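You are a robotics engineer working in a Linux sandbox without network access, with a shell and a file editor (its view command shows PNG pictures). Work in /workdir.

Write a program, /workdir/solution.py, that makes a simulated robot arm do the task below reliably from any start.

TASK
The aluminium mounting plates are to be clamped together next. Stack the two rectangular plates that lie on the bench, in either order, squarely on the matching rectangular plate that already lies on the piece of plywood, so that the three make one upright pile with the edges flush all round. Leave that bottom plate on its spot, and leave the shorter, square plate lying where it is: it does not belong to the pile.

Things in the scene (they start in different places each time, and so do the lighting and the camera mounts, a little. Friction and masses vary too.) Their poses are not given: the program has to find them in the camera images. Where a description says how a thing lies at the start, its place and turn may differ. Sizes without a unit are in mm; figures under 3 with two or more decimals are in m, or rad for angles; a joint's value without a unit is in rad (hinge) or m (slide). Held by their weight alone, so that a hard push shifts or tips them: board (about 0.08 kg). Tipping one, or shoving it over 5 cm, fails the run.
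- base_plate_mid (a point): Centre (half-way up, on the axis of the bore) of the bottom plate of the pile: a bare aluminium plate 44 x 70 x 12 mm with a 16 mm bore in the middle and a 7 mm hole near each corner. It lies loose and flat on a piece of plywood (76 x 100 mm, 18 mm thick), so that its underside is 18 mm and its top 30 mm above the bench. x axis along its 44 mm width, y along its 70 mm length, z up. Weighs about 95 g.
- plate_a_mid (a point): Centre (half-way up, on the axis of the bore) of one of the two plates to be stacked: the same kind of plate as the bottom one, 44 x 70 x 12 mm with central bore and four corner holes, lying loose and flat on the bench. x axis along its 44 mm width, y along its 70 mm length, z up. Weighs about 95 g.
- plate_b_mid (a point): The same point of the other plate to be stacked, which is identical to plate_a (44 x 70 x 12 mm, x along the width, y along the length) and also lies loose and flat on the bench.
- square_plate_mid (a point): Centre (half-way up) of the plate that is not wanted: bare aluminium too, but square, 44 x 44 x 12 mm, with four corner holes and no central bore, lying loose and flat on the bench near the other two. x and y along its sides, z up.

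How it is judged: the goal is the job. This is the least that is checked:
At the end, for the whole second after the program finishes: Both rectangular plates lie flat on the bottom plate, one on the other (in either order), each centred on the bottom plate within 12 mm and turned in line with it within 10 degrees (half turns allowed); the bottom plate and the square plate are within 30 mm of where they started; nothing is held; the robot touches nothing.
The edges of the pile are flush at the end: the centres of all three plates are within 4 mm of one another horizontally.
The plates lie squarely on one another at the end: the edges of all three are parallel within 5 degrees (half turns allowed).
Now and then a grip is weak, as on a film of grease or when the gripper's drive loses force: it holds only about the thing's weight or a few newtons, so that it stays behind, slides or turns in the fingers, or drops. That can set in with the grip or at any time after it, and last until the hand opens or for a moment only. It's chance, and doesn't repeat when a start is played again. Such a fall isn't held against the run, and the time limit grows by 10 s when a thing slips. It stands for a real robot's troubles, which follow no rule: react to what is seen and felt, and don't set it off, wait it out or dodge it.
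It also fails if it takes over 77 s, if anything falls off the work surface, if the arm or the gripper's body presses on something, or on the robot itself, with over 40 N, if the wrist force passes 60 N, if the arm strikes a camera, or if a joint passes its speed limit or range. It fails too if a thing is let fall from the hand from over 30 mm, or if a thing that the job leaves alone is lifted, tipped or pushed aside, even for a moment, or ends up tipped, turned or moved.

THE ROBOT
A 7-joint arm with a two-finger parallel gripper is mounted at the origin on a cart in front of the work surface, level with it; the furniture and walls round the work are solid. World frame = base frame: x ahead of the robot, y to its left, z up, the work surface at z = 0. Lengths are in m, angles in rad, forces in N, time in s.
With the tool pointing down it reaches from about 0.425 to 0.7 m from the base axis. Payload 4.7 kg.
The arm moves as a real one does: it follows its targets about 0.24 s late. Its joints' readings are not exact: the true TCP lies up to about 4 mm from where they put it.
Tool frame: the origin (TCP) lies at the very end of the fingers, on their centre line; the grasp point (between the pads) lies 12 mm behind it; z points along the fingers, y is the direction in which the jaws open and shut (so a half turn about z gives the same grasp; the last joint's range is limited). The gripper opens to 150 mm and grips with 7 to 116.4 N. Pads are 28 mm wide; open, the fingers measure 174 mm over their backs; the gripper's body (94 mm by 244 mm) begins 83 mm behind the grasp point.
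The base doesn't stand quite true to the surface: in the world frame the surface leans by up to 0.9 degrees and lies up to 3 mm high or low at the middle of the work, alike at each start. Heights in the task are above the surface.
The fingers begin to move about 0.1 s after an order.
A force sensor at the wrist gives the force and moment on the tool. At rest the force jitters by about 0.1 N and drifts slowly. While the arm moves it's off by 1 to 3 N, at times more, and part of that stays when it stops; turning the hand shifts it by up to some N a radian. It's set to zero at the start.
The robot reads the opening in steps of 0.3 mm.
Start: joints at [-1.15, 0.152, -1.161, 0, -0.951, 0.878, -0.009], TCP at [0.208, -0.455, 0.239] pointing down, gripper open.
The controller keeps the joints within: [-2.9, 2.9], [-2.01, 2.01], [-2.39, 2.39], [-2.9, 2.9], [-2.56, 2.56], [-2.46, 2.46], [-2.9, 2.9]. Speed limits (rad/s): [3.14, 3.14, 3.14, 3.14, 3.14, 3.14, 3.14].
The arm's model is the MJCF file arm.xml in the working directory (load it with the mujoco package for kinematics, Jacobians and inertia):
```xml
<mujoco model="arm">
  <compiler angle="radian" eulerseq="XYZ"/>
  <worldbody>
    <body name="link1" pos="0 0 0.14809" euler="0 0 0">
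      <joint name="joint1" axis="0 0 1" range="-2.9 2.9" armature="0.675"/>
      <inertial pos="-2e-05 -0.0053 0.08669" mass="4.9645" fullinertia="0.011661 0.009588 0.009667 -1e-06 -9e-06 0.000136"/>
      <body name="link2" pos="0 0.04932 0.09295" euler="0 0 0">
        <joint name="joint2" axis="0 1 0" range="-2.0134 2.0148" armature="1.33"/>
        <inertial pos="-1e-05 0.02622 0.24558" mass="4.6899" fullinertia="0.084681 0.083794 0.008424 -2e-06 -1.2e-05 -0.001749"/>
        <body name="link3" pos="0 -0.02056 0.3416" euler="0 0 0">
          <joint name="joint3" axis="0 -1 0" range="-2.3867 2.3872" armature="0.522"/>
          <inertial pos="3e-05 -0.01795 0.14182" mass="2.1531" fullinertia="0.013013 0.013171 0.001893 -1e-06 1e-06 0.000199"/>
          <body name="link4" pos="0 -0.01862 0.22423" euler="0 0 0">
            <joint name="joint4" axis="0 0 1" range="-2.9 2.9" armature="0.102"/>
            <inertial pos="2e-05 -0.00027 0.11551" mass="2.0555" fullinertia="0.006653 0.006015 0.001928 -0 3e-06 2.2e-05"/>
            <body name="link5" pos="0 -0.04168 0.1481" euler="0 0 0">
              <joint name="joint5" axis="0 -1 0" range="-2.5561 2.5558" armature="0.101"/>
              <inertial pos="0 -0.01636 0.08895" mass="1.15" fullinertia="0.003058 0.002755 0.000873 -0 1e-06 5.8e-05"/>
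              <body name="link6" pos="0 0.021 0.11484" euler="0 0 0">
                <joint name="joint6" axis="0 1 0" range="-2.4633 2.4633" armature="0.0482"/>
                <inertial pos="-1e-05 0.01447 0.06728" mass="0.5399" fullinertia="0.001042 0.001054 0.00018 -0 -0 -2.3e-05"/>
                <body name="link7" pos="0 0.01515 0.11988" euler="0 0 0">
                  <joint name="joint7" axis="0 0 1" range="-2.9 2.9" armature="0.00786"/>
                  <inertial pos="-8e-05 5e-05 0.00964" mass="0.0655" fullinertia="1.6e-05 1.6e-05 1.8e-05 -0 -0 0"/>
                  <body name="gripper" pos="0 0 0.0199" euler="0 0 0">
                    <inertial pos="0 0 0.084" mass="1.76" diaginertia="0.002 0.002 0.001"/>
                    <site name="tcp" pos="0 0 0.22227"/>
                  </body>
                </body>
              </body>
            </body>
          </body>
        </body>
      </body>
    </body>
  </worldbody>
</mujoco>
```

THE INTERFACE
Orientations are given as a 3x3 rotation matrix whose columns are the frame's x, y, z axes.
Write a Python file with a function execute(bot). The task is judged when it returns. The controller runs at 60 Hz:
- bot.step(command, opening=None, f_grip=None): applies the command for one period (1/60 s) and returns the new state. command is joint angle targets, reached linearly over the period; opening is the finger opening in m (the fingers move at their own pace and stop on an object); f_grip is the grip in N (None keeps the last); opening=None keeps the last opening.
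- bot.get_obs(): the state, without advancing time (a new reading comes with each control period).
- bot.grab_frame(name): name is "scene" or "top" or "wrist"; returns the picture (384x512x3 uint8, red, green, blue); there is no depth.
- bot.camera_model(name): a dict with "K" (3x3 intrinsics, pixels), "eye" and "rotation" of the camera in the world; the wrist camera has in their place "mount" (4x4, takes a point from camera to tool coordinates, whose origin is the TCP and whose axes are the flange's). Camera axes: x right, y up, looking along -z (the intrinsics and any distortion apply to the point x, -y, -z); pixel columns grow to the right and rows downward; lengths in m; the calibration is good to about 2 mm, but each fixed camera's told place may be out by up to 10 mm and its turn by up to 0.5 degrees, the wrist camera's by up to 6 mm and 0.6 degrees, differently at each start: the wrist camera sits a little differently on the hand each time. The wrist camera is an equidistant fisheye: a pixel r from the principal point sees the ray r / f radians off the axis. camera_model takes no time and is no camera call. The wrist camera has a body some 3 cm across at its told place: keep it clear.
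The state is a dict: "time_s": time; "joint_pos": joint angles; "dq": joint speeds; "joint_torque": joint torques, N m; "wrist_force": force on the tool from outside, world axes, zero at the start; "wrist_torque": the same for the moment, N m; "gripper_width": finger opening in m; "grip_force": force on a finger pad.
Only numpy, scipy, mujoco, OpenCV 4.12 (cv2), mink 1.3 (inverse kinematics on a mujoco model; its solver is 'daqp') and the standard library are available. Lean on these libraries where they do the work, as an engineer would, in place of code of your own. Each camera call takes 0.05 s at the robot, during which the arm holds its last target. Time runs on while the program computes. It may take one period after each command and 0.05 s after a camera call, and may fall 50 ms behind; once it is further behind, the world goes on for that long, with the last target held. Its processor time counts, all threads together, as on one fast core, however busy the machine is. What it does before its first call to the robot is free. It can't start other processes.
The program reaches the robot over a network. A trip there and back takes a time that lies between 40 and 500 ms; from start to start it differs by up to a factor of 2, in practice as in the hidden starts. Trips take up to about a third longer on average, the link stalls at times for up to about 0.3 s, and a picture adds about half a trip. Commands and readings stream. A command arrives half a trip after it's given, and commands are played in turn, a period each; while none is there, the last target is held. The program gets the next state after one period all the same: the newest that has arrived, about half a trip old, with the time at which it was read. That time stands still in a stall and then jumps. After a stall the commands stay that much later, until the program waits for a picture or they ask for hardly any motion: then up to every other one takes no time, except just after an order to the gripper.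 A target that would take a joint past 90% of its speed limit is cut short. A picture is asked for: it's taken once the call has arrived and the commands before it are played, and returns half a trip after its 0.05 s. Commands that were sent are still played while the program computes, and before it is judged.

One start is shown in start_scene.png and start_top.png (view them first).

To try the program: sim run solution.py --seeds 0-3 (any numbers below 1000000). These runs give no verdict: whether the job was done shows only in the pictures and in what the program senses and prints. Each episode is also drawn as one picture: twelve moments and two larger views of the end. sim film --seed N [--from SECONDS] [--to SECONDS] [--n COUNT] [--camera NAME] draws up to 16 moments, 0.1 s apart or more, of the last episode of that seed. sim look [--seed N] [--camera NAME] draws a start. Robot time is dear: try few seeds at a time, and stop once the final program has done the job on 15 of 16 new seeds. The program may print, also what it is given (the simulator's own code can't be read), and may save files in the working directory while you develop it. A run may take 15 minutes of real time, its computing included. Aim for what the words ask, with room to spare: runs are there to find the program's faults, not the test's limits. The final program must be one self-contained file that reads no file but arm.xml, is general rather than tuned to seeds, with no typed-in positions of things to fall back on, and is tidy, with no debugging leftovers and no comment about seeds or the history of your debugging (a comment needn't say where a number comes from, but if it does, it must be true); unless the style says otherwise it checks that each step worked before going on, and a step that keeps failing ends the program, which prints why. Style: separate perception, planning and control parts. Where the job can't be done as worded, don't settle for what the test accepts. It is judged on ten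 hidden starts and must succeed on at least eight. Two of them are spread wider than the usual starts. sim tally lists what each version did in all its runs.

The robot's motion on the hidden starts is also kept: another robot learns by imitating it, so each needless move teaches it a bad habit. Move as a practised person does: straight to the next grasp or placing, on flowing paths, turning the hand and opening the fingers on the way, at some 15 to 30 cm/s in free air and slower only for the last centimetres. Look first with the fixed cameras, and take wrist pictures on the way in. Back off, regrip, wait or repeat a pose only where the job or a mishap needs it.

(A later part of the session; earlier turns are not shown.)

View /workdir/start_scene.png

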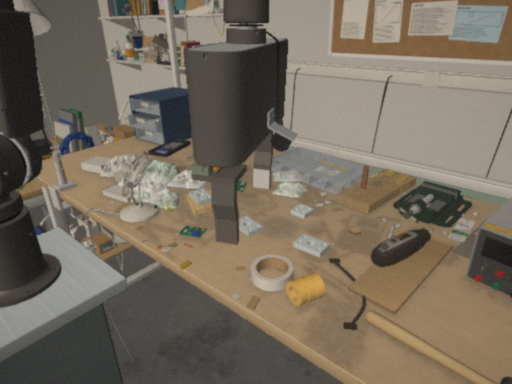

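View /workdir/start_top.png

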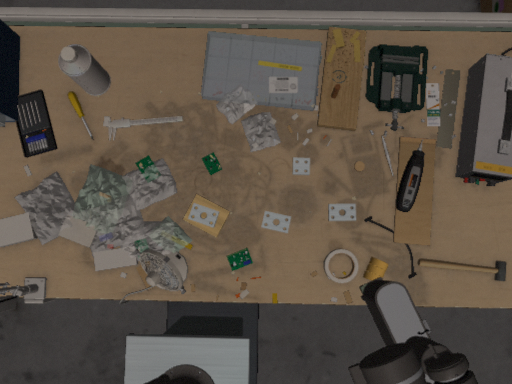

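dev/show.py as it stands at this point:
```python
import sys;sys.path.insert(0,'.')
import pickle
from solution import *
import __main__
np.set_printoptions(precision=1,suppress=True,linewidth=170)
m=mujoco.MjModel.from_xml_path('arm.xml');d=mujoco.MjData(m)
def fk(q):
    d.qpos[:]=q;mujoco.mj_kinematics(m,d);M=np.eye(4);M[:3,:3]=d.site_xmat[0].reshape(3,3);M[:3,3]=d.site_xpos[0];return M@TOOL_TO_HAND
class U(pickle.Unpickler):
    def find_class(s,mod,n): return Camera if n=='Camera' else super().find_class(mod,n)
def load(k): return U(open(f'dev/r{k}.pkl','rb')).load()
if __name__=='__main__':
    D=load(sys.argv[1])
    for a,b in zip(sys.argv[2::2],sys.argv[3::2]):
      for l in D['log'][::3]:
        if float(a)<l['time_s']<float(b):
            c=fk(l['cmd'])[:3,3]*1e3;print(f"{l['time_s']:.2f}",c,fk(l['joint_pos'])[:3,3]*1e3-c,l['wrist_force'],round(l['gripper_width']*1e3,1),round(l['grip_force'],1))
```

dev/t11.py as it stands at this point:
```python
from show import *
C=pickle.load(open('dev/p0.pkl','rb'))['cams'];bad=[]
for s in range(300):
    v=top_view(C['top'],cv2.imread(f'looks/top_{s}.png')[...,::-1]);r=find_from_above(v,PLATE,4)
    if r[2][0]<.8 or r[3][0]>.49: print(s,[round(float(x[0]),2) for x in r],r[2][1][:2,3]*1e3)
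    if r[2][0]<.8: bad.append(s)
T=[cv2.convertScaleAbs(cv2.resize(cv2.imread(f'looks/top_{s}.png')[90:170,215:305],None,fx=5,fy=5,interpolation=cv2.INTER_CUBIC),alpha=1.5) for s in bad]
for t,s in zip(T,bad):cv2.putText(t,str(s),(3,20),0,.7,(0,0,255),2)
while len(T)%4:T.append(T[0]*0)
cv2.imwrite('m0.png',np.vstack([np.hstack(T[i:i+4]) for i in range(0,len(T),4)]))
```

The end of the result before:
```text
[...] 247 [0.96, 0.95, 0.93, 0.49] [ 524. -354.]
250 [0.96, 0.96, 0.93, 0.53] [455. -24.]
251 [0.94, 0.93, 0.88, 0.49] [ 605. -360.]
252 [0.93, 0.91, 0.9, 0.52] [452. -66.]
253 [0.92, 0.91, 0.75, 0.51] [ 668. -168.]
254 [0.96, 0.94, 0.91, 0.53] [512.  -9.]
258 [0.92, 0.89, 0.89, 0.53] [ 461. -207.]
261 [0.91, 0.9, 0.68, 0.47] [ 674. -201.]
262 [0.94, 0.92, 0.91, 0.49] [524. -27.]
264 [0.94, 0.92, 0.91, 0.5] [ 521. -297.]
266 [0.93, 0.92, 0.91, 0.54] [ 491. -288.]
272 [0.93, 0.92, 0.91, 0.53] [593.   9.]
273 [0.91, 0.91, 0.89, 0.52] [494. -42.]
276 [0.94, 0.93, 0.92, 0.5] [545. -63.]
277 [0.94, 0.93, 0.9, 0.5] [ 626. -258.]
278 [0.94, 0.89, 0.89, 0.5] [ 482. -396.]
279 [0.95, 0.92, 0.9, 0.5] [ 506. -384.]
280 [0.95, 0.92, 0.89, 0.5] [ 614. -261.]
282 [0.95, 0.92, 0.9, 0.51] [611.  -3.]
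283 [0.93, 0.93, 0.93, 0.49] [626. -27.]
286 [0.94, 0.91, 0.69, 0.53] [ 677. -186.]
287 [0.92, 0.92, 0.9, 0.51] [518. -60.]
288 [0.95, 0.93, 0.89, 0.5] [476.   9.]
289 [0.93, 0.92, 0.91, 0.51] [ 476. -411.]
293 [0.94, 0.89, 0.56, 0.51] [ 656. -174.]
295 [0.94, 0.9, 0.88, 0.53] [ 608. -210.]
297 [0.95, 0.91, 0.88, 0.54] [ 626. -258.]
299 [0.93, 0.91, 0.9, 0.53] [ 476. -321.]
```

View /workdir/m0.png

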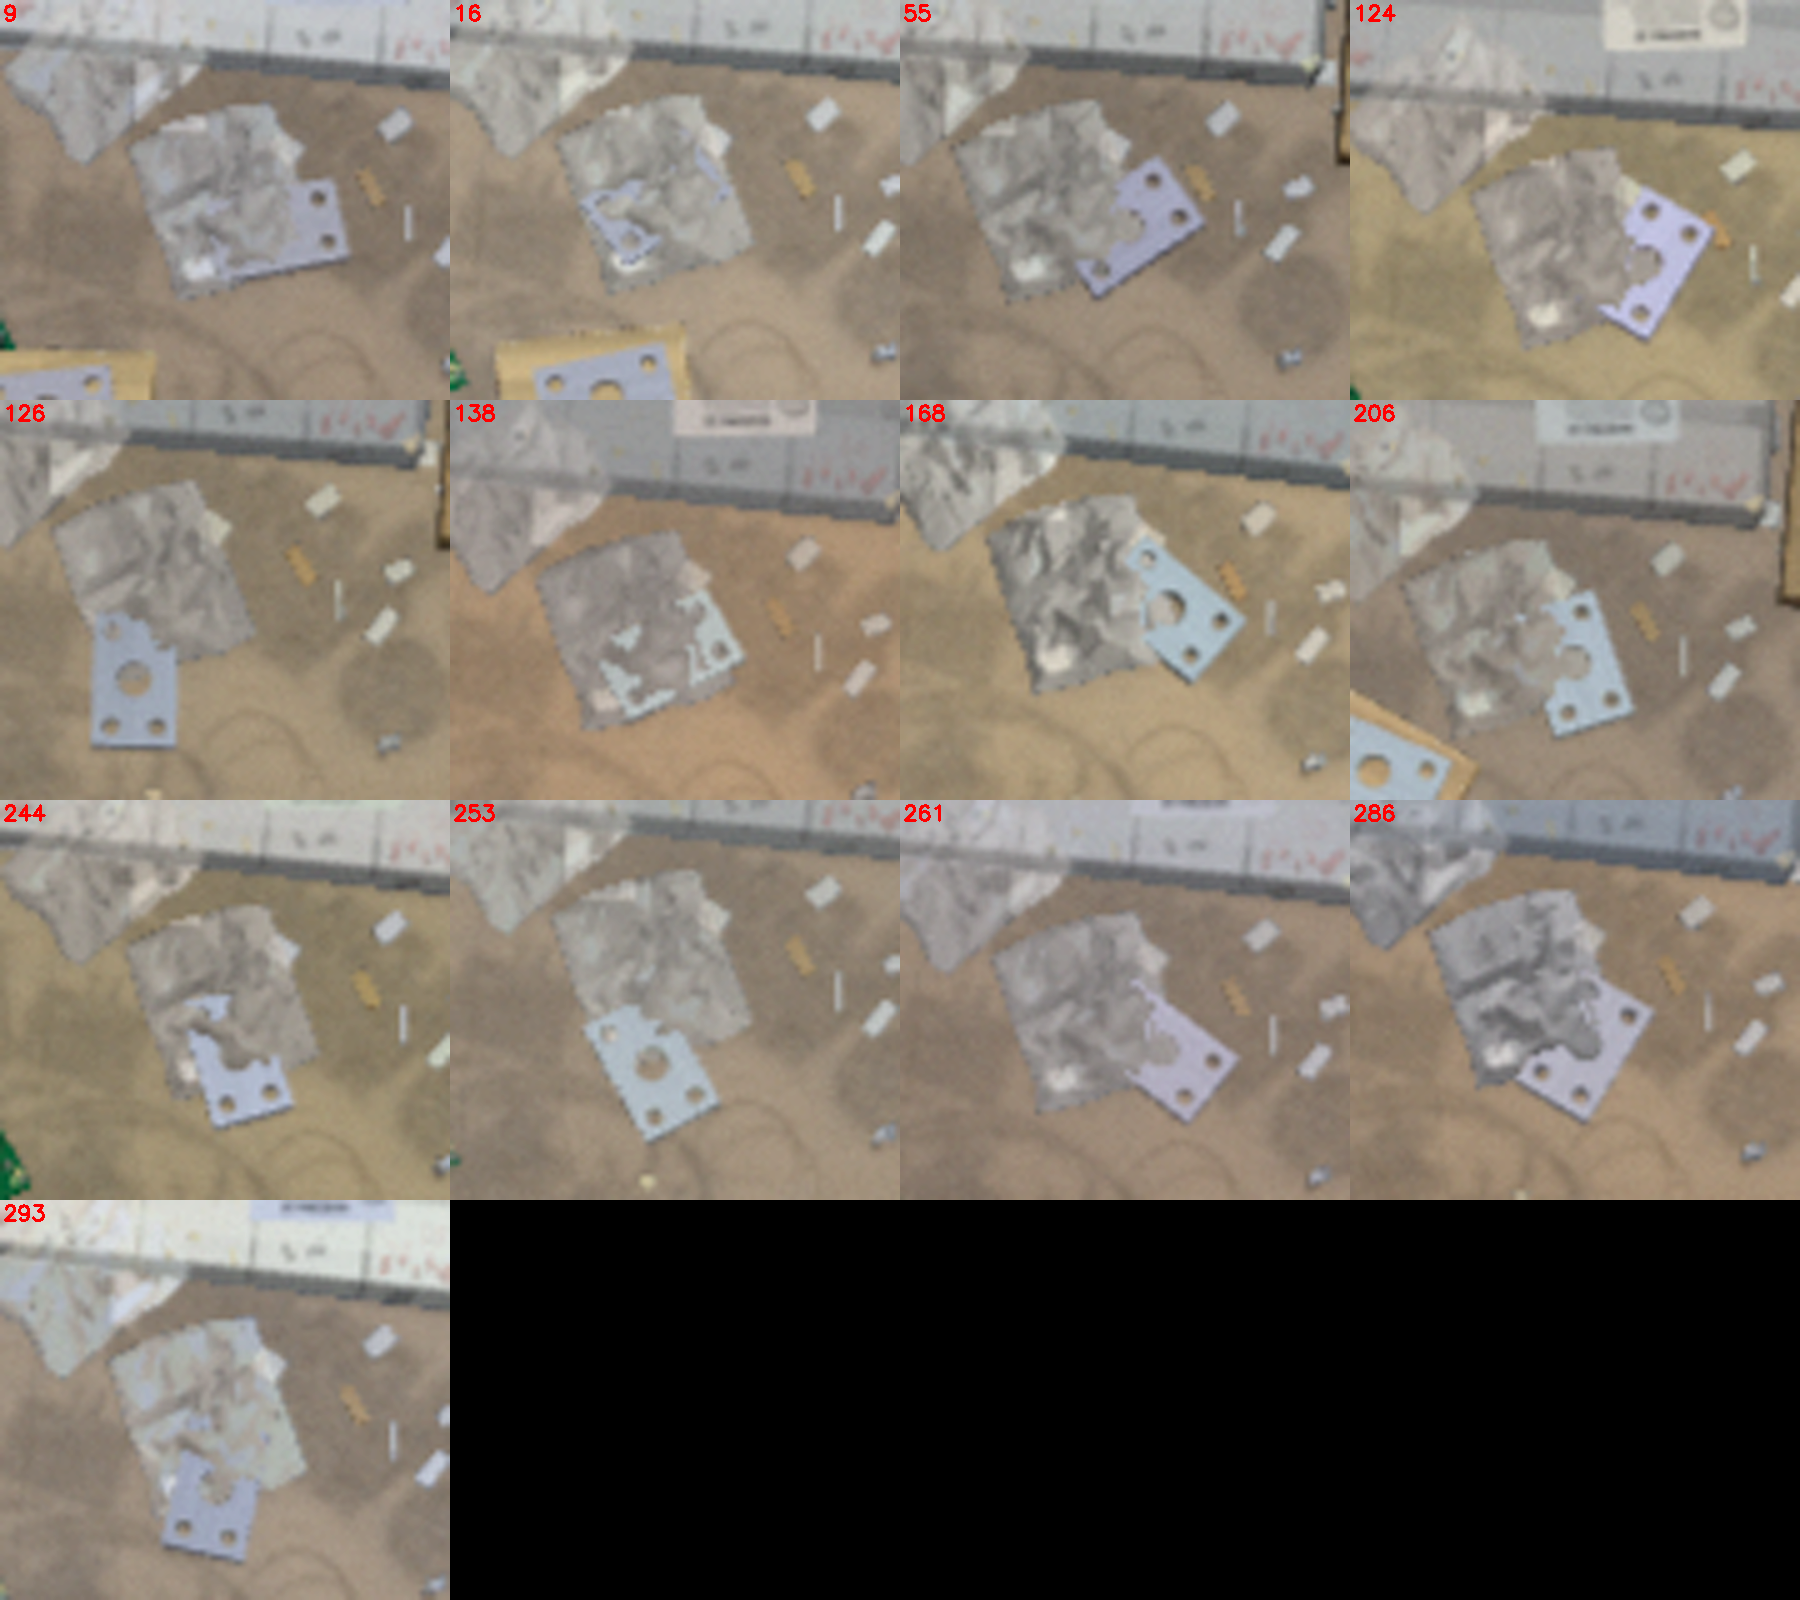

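```bash
cd /workdir; cat > dev/t12.py <<'E'
from show import *
C=pickle.load(open('dev/p0.pkl','rb'))['cams'];np.set_printoptions(precision=2)
for s in [9,16,55,124,126,138,168,206,244,253,261,286,293]:
    im=cv2.imread(f'looks/top_{s}.png')[...,::-1];v=top_view(C['top'],im);r=find_from_above(v,PLATE,3)
    sq=[p for sc,p in find_from_above(v,SQUARE,1)];known=[p for _,p in r[:2]]+sq
    L=np.log(im.astype(np.float32)+8);L=cv2.GaussianBlur(L,(0,0),.5)
    col=np.mean([np.median(sample(L,v.camera.project(transform(p,box([-.017,.017],[-.004,0,.004],[0])))[None])[0],axis=0) for p in known[:2]],axis=0)
    d=L-col;lum=d.mean(2);ch=np.linalg.norm(d-lum[...,None],axis=2)
    o=[]
    for name,c in(('metal',v.metal),('sim',-np.hypot(ch*3,lum*.7)),('exp',np.exp(-np.hypot(ch/.07,lum/.3)**2)),('blue',3*(L[...,2]-L[...,:2].mean(2))+L[...,2]*.5)):
        m=v.match(c.astype(np.float32),PLATE,SEARCH_CENTRE,SEARCH_REACH,ALL_YAWS,.003,10)
        m=[(sc,p) for sc,p in m if all(misalignment(p,k)[0]>.045 for k in known) and .38<np.hypot(*p[:2,3])<.76]
        t=[(sc,p) for sc,p in m if np.hypot(p[0,3]-.675,p[1,3]+.175)<.06];f=[sc for sc,p in m if np.hypot(p[0,3]-.675,p[1,3]+.175)>.06]
        o.append(f"{name} {t[0][0]:.2f}/{max(f+[0]):.2f} ({t[0][1][0,3]*1e3:.0f},{t[0][1][1,3]*1e3:.0f},{np.degrees(heading(t[0][1])):.0f})" if t else f'{name} none')
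    print(s,*o,sep=' | ')
E
python dev/t12.py; sed -n 560,995p solution.py
```

```text
9 | metal 0.61/0.42 (686,-207,102) | sim 0.62/0.38 (686,-207,102) | exp 0.68/0.41 (686,-207,102) | blue 0.64/0.45 (686,-207,102)
16 | metal none | sim 0.44/0.39 (701,-171,126) | exp 0.49/0.33 (701,-171,126) | blue 0.46/0.40 (695,-174,114)
55 | metal 0.66/0.42 (689,-183,126) | sim 0.63/0.37 (686,-183,126) | exp 0.65/0.33 (686,-183,126) | blue 0.64/0.42 (686,-183,126)
124 | metal 0.69/0.46 (668,-219,150) | sim 0.70/0.34 (668,-219,150) | exp 0.71/0.31 (668,-219,150) | blue 0.71/0.49 (668,-219,150)
126 | metal 0.75/0.43 (659,-135,0) | sim 0.79/0.38 (659,-135,0) | exp 0.82/0.32 (659,-135,0) | blue 0.79/0.40 (659,-135,0)
138 | metal 0.58/0.44 (674,-177,120) | sim 0.54/0.36 (671,-177,120) | exp 0.60/0.29 (671,-177,120) | blue 0.55/0.40 (671,-177,120)
168 | metal 0.71/0.42 (698,-204,48) | sim 0.73/0.36 (698,-204,48) | exp 0.74/0.29 (698,-204,48) | blue 0.74/0.40 (698,-204,48)
206 | metal 0.78/0.43 (668,-180,18) | sim 0.76/0.40 (668,-180,18) | exp 0.76/0.33 (668,-180,18) | blue 0.78/0.42 (668,-180,18)
244 | metal 0.64/0.43 (671,-186,18) | sim 0.62/0.38 (671,-186,18) | exp 0.63/0.28 (671,-186,18) | blue 0.64/0.42 (671,-186,18)
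253 | metal 0.75/0.44 (668,-168,30) | sim 0.75/0.37 (668,-168,30) | exp 0.77/0.39 (668,-168,30) | blue 0.76/0.38 (668,-168,30)
261 | metal 0.68/0.43 (674,-201,48) | sim 0.64/0.40 (674,-201,48) | exp 0.67/0.44 (674,-201,48) | blue 0.66/0.42 (674,-201,48)
286 | metal 0.69/0.43 (677,-186,150) | sim 0.69/0.38 (677,-186,150) | exp 0.72/0.42 (677,-186,150) | blue 0.71/0.40 (677,-186,150)
293 | metal 0.56/0.42 (656,-174,174) | sim 0.62/0.39 (656,-177,168) | exp 0.65/0.41 (656,-177,168) | blue 0.62/0.42 (656,-177,168)
    """Waypoints on the way to end: straight up to a height, and turning clear of the clutter."""
    waypoints = []
    if height - start[2] > 0.012:
        start = above(start, height - start[2])
        waypoints.append(Waypoint(start, rounding=0.03))
    middles = np.tile((start + end) / 2, (3, 1))
    middles[1:, 3] = start[3], end[3]
    depths = [intrusion(np.r_[np.linspace(start, middle, 9), np.linspace(middle, end, 9)], clutter).sum()
              for middle in middles]
    if min(depths) < depths[0] - 0.04:
        waypoints.append(Waypoint(middles[np.argmin(depths)], rounding=0.05))
    return waypoints


def come_down(goal, height):
    """Waypoints that end in a vertical descent from the given height."""
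    return [Waypoint(above(goal, height), rounding=0.025), Waypoint(goal)]


# ======================================== Control =========================================

GRIP_FORCE = 45.0
LIGHT_TOUCH, TOUCH, COLLISION = 1.7, 4.5, 14.0  # rises in the wrist force
ARM_LAG = 0.24
EXPOSURE = 0.05


class Arm:
    """Streams postures to the robot and watches the force and the fingers as it goes."""

    def __init__(self, bot, model):
        self.bot, self.state = bot, bot.get_obs()
        self.solver, self.reader = mink.Configuration(model), mink.Configuration(model)
        self.solver.update(np.array(self.state["joint_pos"]))
        self.reach = mink.FrameTask("tcp", "site", position_cost=1.0, orientation_cost=0.3)
        self.stance = mink.PostureTask(model, cost=1e-3 * np.array([0, 1, 1, 5, 1, 1, 0]))
        self.stance.set_target_from_configuration(self.solver)
        self.target = posture_of(self.hand(), np.pi + self.solver.q[0] - self.solver.q[6])
        self.speed = 0.0
        self.opening = self.state["gripper_width"]
        self.span = None  # size of what is held
        self.history = deque([self.state], maxlen=24)
        self.picture_times = []

    def hand(self, joints=None):
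        self.reader.update(np.array(self.state["joint_pos"] if joints is None else joints))
        return self.reader.get_transform_frame_to_world("tcp", "site").as_matrix() @ TOOL_TO_HAND

    def position(self):
        return self.hand()[:3, 3]

    def step(self, posture=None):
        posture = self.target if posture is None else posture
        self.speed, self.target = np.linalg.norm(posture[:3] - self.target[:3]) / PERIOD, posture
        self.reach.set_target(mink.SE3.from_matrix(pose_of(posture) @ TOOL_TO_HAND))
        move = mink.solve_ik(self.solver, [self.reach, self.stance], 1.0, "daqp", damping=1e-6)
        self.solver.integrate_inplace(move / max(1, abs(move).max() / (2.6 * PERIOD)), 1.0)
        self.state = self.bot.step(self.solver.q.copy(), opening=self.opening, f_grip=GRIP_FORCE)
        self.history.append(self.state)

    def push(self):
        """How much the wrist force has just changed."""
        forces = np.array([state["wrist_force"] for state in self.history])
        return forces[-2:].mean(0) - np.median(forces, axis=0)

    def watch(self):
        if self.span is not None and self.state["gripper_width"] < self.span - 0.004:
            self.span = None
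            self.stop_sinking()
            raise Mishap("the plate slipped out of the fingers")
        if np.linalg.norm(self.push()) > COLLISION:
            self.back_off()
            raise Blocked("the hand ran into something")

    def stop_sinking(self):
        self.step(above(self.target, max(self.position()[2] - self.target[2] - 0.001, 0)))
        self.speed = 0.0

    def back_off(self):
        """Stop pressing, and go back to where the hand was a moment ago."""
        earlier = posture_of(self.hand(self.history[0]["joint_pos"]), self.target[3])
        self.step(posture_of(self.hand(), self.target[3]))
        for posture in trajectory(self.target, [Waypoint(above(earlier, 0.005))]):
            self.step(posture)
        self.wait(lambda: False, 2 * ARM_LAG)

    def wait(self, done, timeout):
        for _ in range(round(timeout / PERIOD)):
            if done():
                return True
            self.step()
        return done()

    def settle(self):
        """Wait until the hand has caught up with its target and is still."""
        def still():
            before = self.hand(self.history[-6]["joint_pos"])[:3, 3]
            return (np.linalg.norm(self.position() - self.target[:3]) < 0.005
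                    and np.linalg.norm(self.position() - before) < 0.001)
        self.wait(still, 1.2)

    def move(self, waypoints, until=None, opening=None, clear_at=0.0):
        """Follow the waypoints; with until, break off as the lagging hand passes that posture.

        The fingers go to a new opening once their tips are above clear_at.
        """
        postures = trajectory(self.target, waypoints, self.speed)
        if until is not None:
            passing = np.linalg.norm((postures - until)[:, :4], axis=1).argmin()
            postures = postures[:passing + round(0.8 * ARM_LAG / PERIOD)]
        for posture in postures:
            if opening is not None and self.position()[2] > clear_at:
                self.opening = opening
            self.step(posture)
            self.watch()

    def land(self, waypoints, cruise, feel_from, laying=False):
        """Follow waypoints that end going down, and stop at a touch; says whether there was one.

        A touch is felt for from feel_from above the end.  When laying a plate down, the last
        millimetres wait until the hand is right over the spot, the lightest touch counts, and
        the hand creeps on a little past the end until there is one.
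        """
        postures = list(trajectory(self.target, waypoints, self.speed, cruise, landing=True))
        goal, patience = postures[-1], round(0.7 / PERIOD)
        postures += [goal] * round(ARM_LAG / PERIOD)
        if laying:
            postures += [above(goal, -depth) for depth in np.arange(0, 0.004, 0.006 * PERIOD)]
        while postures:
            error = self.position() - goal[:3]
            astray = np.hypot(*error[:2]) if laying and postures[0][2] < goal[2] + 0.003 else 0
            if astray > 0.001 and patience:
                patience -= 1
                self.step()
            elif astray > 0.004:
                self.back_off()
                raise Blocked("something keeps the hand off the spot")
            else:
                self.step(postures.pop(0))
            self.watch()
            if error[2] < feel_from and self.push()[2] > (LIGHT_TOUCH if laying and error[2] < 0.004 else TOUCH):
                self.stop_sinking()
                return True
        return False

    def close(self, span):
        self.opening = 0.0
        self.wait(lambda: self.state["gripper_width"] < span - 0.004 or (
            self.state["gripper_width"] < span + 0.002 and self.state["grip_force"] > GRIP_FORCE / 2), 1.0)
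        if abs(self.state["gripper_width"] - span) > 0.003:
            raise Mishap("the fingers did not close on the plate's sides")
        self.span = span

    def open(self, opening):
        width = self.state["gripper_width"]
        self.span, self.opening = None, opening
        if not self.wait(lambda: self.state["gripper_width"] > min(width + 0.004, opening - 0.002), 1.5):
            raise GiveUp("the fingers do not open")

    def picture(self, name):
        image = self.bot.grab_frame(name)
        self.state = self.bot.get_obs()
        self.picture_times.append(self.state["time_s"] - self.history[-1]["time_s"])
        self.history.append(self.state)
        self.speed /= 2
        return image

    def wrist_picture(self):
        """A wrist picture and the hand's pose as it was taken, which may be in motion."""
        for _ in range(3):
            before = self.state
            image = self.picture("wrist")
            states = before, self.state
            asked, answered = before["time_s"], max(self.state["time_s"], before["time_s"] + EXPOSURE)
            joints = CubicHermiteSpline([asked, answered], [state["joint_pos"] for state in states],
                                        [state["dq"] for state in states])
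            # The call takes three half trips and the exposure, which begins after two of them.
            half_trip = (min(self.picture_times[1:]) - EXPOSURE) / 3
            early, late = asked + 2 * half_trip, answered - EXPOSURE - half_trip
            poses = [self.hand(joints(time)) for time in (early, late)]
            if late - early < 0.03 or np.linalg.norm((poses[0] - poses[1])[:3, 3]) < 0.0015:
                break  # otherwise the link stalled, and where the hand was is not known
        return image, self.hand(joints((early + late) / 2 - PERIOD / 4))


# ========================================= The job ========================================

FLUSH, SQUARED = 0.0027, np.radians(2.7)  # a plate that is further out is laid again
TOP_CAMERA_DOUBT, KNOWN_DOUBT = 0.025, 0.008
MOST_MISHAPS, LAST_TRY_AT = 6, 66.0


@dataclass(eq=False)
class Plate:
    pose: np.ndarray
    spot: np.ndarray     # where it first lay: a free place to put it aside
    measured: bool = False
    fallen: bool = False  # pose only says roughly where to look


class Job:
    def __init__(self, bot, model):
        self.bot, self.arm = bot, Arm(bot, model)
        self.camera = WristCamera(bot.camera_model("wrist"), self.arm.picture("wrist"))
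        view = self.look_from_above()
        board, bottom, loose, squares = survey(view)
        self.clutter = find_clutter(view)
        self.fixtures = [(BOARD, board)] + [(SQUARE, square) for square in squares]
        self.pile = [Plate(bottom, bottom)]
        start = self.arm.target[:2]
        loose.sort(key=lambda pose: np.linalg.norm(pose[:2, 3] - start) - misalignment(pose, bottom)[0])
        self.loose = [Plate(pose, pose) for pose in loose]
        self.top_camera_error = None
        self.grasp = None
        self.shunned = None  # span of the last grasp that was blocked

    def run(self):
        mishaps = 0
        while True:
            try:
                while self.loose:
                    if self.pick(self.loose[0]):
                        self.place(self.loose[0])
                return self.inspect()
            except Mishap as mishap:
                mishaps += 1
                print(f"{self.arm.state['time_s']:.1f} s: {mishap}")
                if isinstance(mishap, Blocked) and self.grasp:
                    self.shunned = self.grasp.span
                self.recover()
                if mishaps >= MOST_MISHAPS or self.arm.state["time_s"] > LAST_TRY_AT:
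                    self.arm.move([Waypoint(above(self.arm.target, 0.05))])
                    raise GiveUp(f"{mishaps} tries failed, the last because {mishap}") from None

    # ---- what is where

    def look_from_above(self):
        return top_view(self.bot.camera_model("top"), self.arm.picture("top"))

    def doubt(self):
        return TOP_CAMERA_DOUBT if self.top_camera_error is None else KNOWN_DOUBT

    def bench_height(self):
        return self.pile[0].pose[2, 3] - BOARD_THICKNESS - THICKNESS

    def others(self, plate):
        return self.fixtures + [(PLATE, other.pose) for other in self.pile + self.loose if other is not plate]

    def next_layer(self):
        """Where the next plate belongs: on the pile, in line with the bottom plate."""
        bottom, top = self.pile[0].pose, self.pile[-1].pose
        return raised(bottom, top[2, 3] - bottom[2, 3] + THICKNESS)

    def is_flush(self, pose, layers):
        offsets = [misalignment(pose, layer.pose) for layer in layers]
        return (all(shift < FLUSH and angle < SQUARED for shift, angle in offsets)
                and abs(pose[2, 3] - layers[-1].pose[2, 3] - THICKNESS) < THICKNESS / 2)

    def update(self, plate, pose):
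        """Take a wrist measurement; the first also corrects all that the top camera saw."""
        if self.top_camera_error is None:
            self.top_camera_error = error = frame(pose[:3, 3] - plate.pose[:3, 3])
            self.fixtures = [(shape, error @ place) for shape, place in self.fixtures]
            for other in self.pile + self.loose:
                other.pose, other.spot = error @ other.pose, error @ other.spot
        plate.pose, plate.measured, plate.fallen = pose, True, False

    def travel_height(self):
        return self.pile[-1].pose[2, 3] + THICKNESS - GRIP_DEPTH + CARRY_CLEARANCE

    def plan_grasp(self, plate):
        return choose_grasp(self.arm.target, plate.pose, self.next_layer(), self.others(plate),
                            self.clutter, self.shunned)

    def plan_view(self, over, plate, doubt, share, opening, held=None):
        mask = self.camera.clear_mask(opening, held)
        return choose_viewpoint(self.camera, mask, self.clutter, self.arm.target, over, plate.pose, doubt, share)

    def way_to(self, end, rise=0.015):
        return set_out(self.arm.target, self.travel_height() + rise, end, self.clutter)

    # ---- steps

    def pick(self, plate):
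        """Grip a loose plate; False if it turns out to lie on the pile as it should."""
        arm = self.arm
        if plate.fallen:
            self.find_again(plate)
            if self.is_flush(plate.pose, self.pile):
                self.pile.append(self.loose.pop(0))
                return False
        else:
            self.look_on_the_way(plate)
        self.grasp, goal = self.plan_grasp(plate)
        arm.opening = self.grasp.opening
        if arm.land(come_down(goal, 0.04), cruise=0.16, feel_from=0.02):
            if arm.position()[2] > goal[2] + 0.004:
                raise Mishap("a finger came down on something")
            arm.move([Waypoint(above(arm.target, THICKNESS - GRIP_DEPTH + 0.001))])
            arm.settle()
        arm.close(self.grasp.span)
        lies = np.linalg.inv(arm.hand()) @ plate.pose
        self.grasp.in_hand[[0, 2], 3] = lies[[0, 2], 3]
        return True

    def look_on_the_way(self, plate):
        arm, doubt = self.arm, self.doubt()
        grasp, goal = self.plan_grasp(plate)
        viewpoint = self.plan_view(above(goal, LOOK_HEIGHT), plate, doubt / 2, 0.45, grasp.opening)
        arm.move(self.way_to(viewpoint) + [Waypoint(viewpoint, 0.04, speed=0.12), Waypoint(above(goal, 0.04))],
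                 until=viewpoint, opening=grasp.opening, clear_at=self.pile[-1].pose[2, 3] + 0.005)
        view = self.camera.view(*arm.wrist_picture(), grasp.opening)
        pose = measure_plate(view, plate.pose, doubt, 0.005 if self.top_camera_error is None else 0.002)
        if pose is None:
            raise Mishap("the plate is not where it was expected")
        self.update(plate, pose)

    def place(self, plate):
        arm, grasp, top = self.arm, self.grasp, self.pile[-1]
        goal = placing_posture(arm.target, self.next_layer(), grasp.in_hand)
        over = above(goal, CARRY_CLEARANCE)
        viewpoint = self.plan_view(over, top, 0.004, 0.65, grasp.span, grasp.in_hand)
        arm.move(self.way_to(viewpoint, rise=0) + [Waypoint(viewpoint, 0.03, speed=0.05), Waypoint(over)],
                 until=viewpoint)

        image, hand = arm.wrist_picture()
        arm.watch()
        held = measure_held(self.camera.view(image, hand, grasp.span), hand, grasp.in_hand)
        if held is None:
            raise Mishap("the plate has shifted in the fingers")
        pose = measure_plate(self.camera.view(image, hand, grasp.span, held), top.pose, 0.02,
                             0.001 if top.measured else 0.004)
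        if pose is None:
            raise Mishap("the pile cannot be made out")
        self.update(top, pose)
        if len(self.pile) > 1 and not self.is_flush(pose, self.pile[:-1]):
            self.recover()
            self.loose.insert(0, self.pile.pop())
            raise Mishap("the middle plate is out of line")

        goal = nearest_posture(goal, self.next_layer(), held)
        arm.land(come_down(above(goal, -PRESS), 0.017), cruise=0.14, feel_from=0.013, laying=True)
        plate.pose = level(arm.hand() @ held)
        plate.pose[2, 3] = top.pose[2, 3] + THICKNESS
        arm.open(grasp.span + 0.018)

        image, hand = arm.wrist_picture()
        pose = measure_plate(self.camera.view(image, hand, arm.opening), plate.pose, 0.003, 0.0007)
        if pose is None or not self.is_flush(pose, self.pile):
            raise Mishap("the plate did not come to lie flush")
        self.update(plate, pose)
        self.pile.append(self.loose.pop(0))

    def inspect(self):
        """Draw the hand clear of the finished pile, and check it in full view."""
        arm, top = self.arm, self.pile[-1]
        viewpoint = self.plan_view(np.r_[arm.target[:2], self.travel_height() + 0.03, arm.target[3:]],
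                                   top, 0.002, 0.8, arm.opening)
        arm.move(self.way_to(viewpoint) + [Waypoint(viewpoint)])
        arm.settle()
        pose = measure_plate(self.camera.view(*arm.wrist_picture(), arm.opening), top.pose, 0.01, 0.001)
        if pose is None or not self.is_flush(pose, self.pile[:-1]):
            self.loose.append(self.pile.pop())
            raise Mishap("the top plate is out of line")
        self.update(top, pose)
        offsets = np.array([misalignment(self.pile[i].pose, self.pile[i - 1].pose) for i in range(3)])
        print(f"Stacked: centres within {1000 * offsets[:, 0].max():.1f} mm, "
              f"edges within {np.degrees(offsets[:, 1].max()):.1f} degrees.")

    # ---- mishaps

    def recover(self):
        """Empty the hand, and mark the plate in work as one to be looked for again."""
        if not self.loose:
            return
        arm, plate = self.arm, self.loose[0]
        if arm.span is not None:
            self.put_aside(plate)
        if arm.opening == 0:
            plate.pose = frame((*arm.position()[:2], self.bench_height() + THICKNESS))
            arm.open(self.grasp.opening)
        plate.fallen = True

    def put_aside(self, plate):
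        """Lower the held plate, however it hangs, onto the spot where it first lay."""
        arm = self.arm
        goal = nearest_posture(arm.target, plate.spot, self.grasp.in_hand)
        over = above(goal, self.travel_height() + 0.015 - goal[2])
        try:
            arm.move(self.way_to(over) + [Waypoint(over)])
            arm.land([Waypoint(goal)], cruise=0.04, feel_from=0.04, laying=True)
        except Blocked as mishap:
            raise GiveUp(f"the plate cannot be put aside: {mishap}") from None
        except Mishap as mishap:
            print(f"{arm.state['time_s']:.1f} s: {mishap}")

    def find_again(self, plate):
        """Look for a plate with the wrist camera, and failing that with the top camera first."""
        if self.search_with_wrist(plate):
            return
        arm = self.arm
        azimuth = np.arctan2(arm.target[1], arm.target[0])
        aside = turn(0.6 if azimuth > -0.3 else -0.6) @ pose_of(arm.target)
        arm.move([Waypoint(np.r_[aside[:2, 3], 0.2, posture_of(aside, arm.target[3])[3], 0, 0])])
        arm.settle()
        error = np.eye(4) if self.top_camera_error is None else self.top_camera_error
        for score, pose in find_from_above(self.look_from_above(), PLATE, 4):
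            if score > 0.45 and all(misalignment(error @ pose, other)[0] > 0.02 for _, other in self.others(plate)):
                plate.pose = error @ pose
                break
        if not self.search_with_wrist(plate):
            raise Mishap("the plate cannot be found")

    def search_with_wrist(self, plate):
        arm = self.arm
        over = np.r_[plate.pose[:2, 3], self.bench_height() + 0.13, arm.target[3], 0, 0]
        viewpoint = self.plan_view(over, plate, 0.03, 0.9, arm.opening)
        arm.move(self.way_to(viewpoint) + [Waypoint(viewpoint)])
        arm.settle()
        known = [pose for shape, pose in self.others(plate) if shape is not BOARD]
        pose = find_fallen(self.camera.view(*arm.wrist_picture(), arm.opening),
                           plate.pose[:2, 3], self.bench_height(), known)
        if pose is not None:
            self.update(plate, pose)
        return pose is not None


def execute(bot):
    model = mujoco.MjModel.from_xml_path("arm.xml")
    try:
        Job(bot, model).run()
    except GiveUp as reason:
        print(f"Stopped: {reason}.")
```

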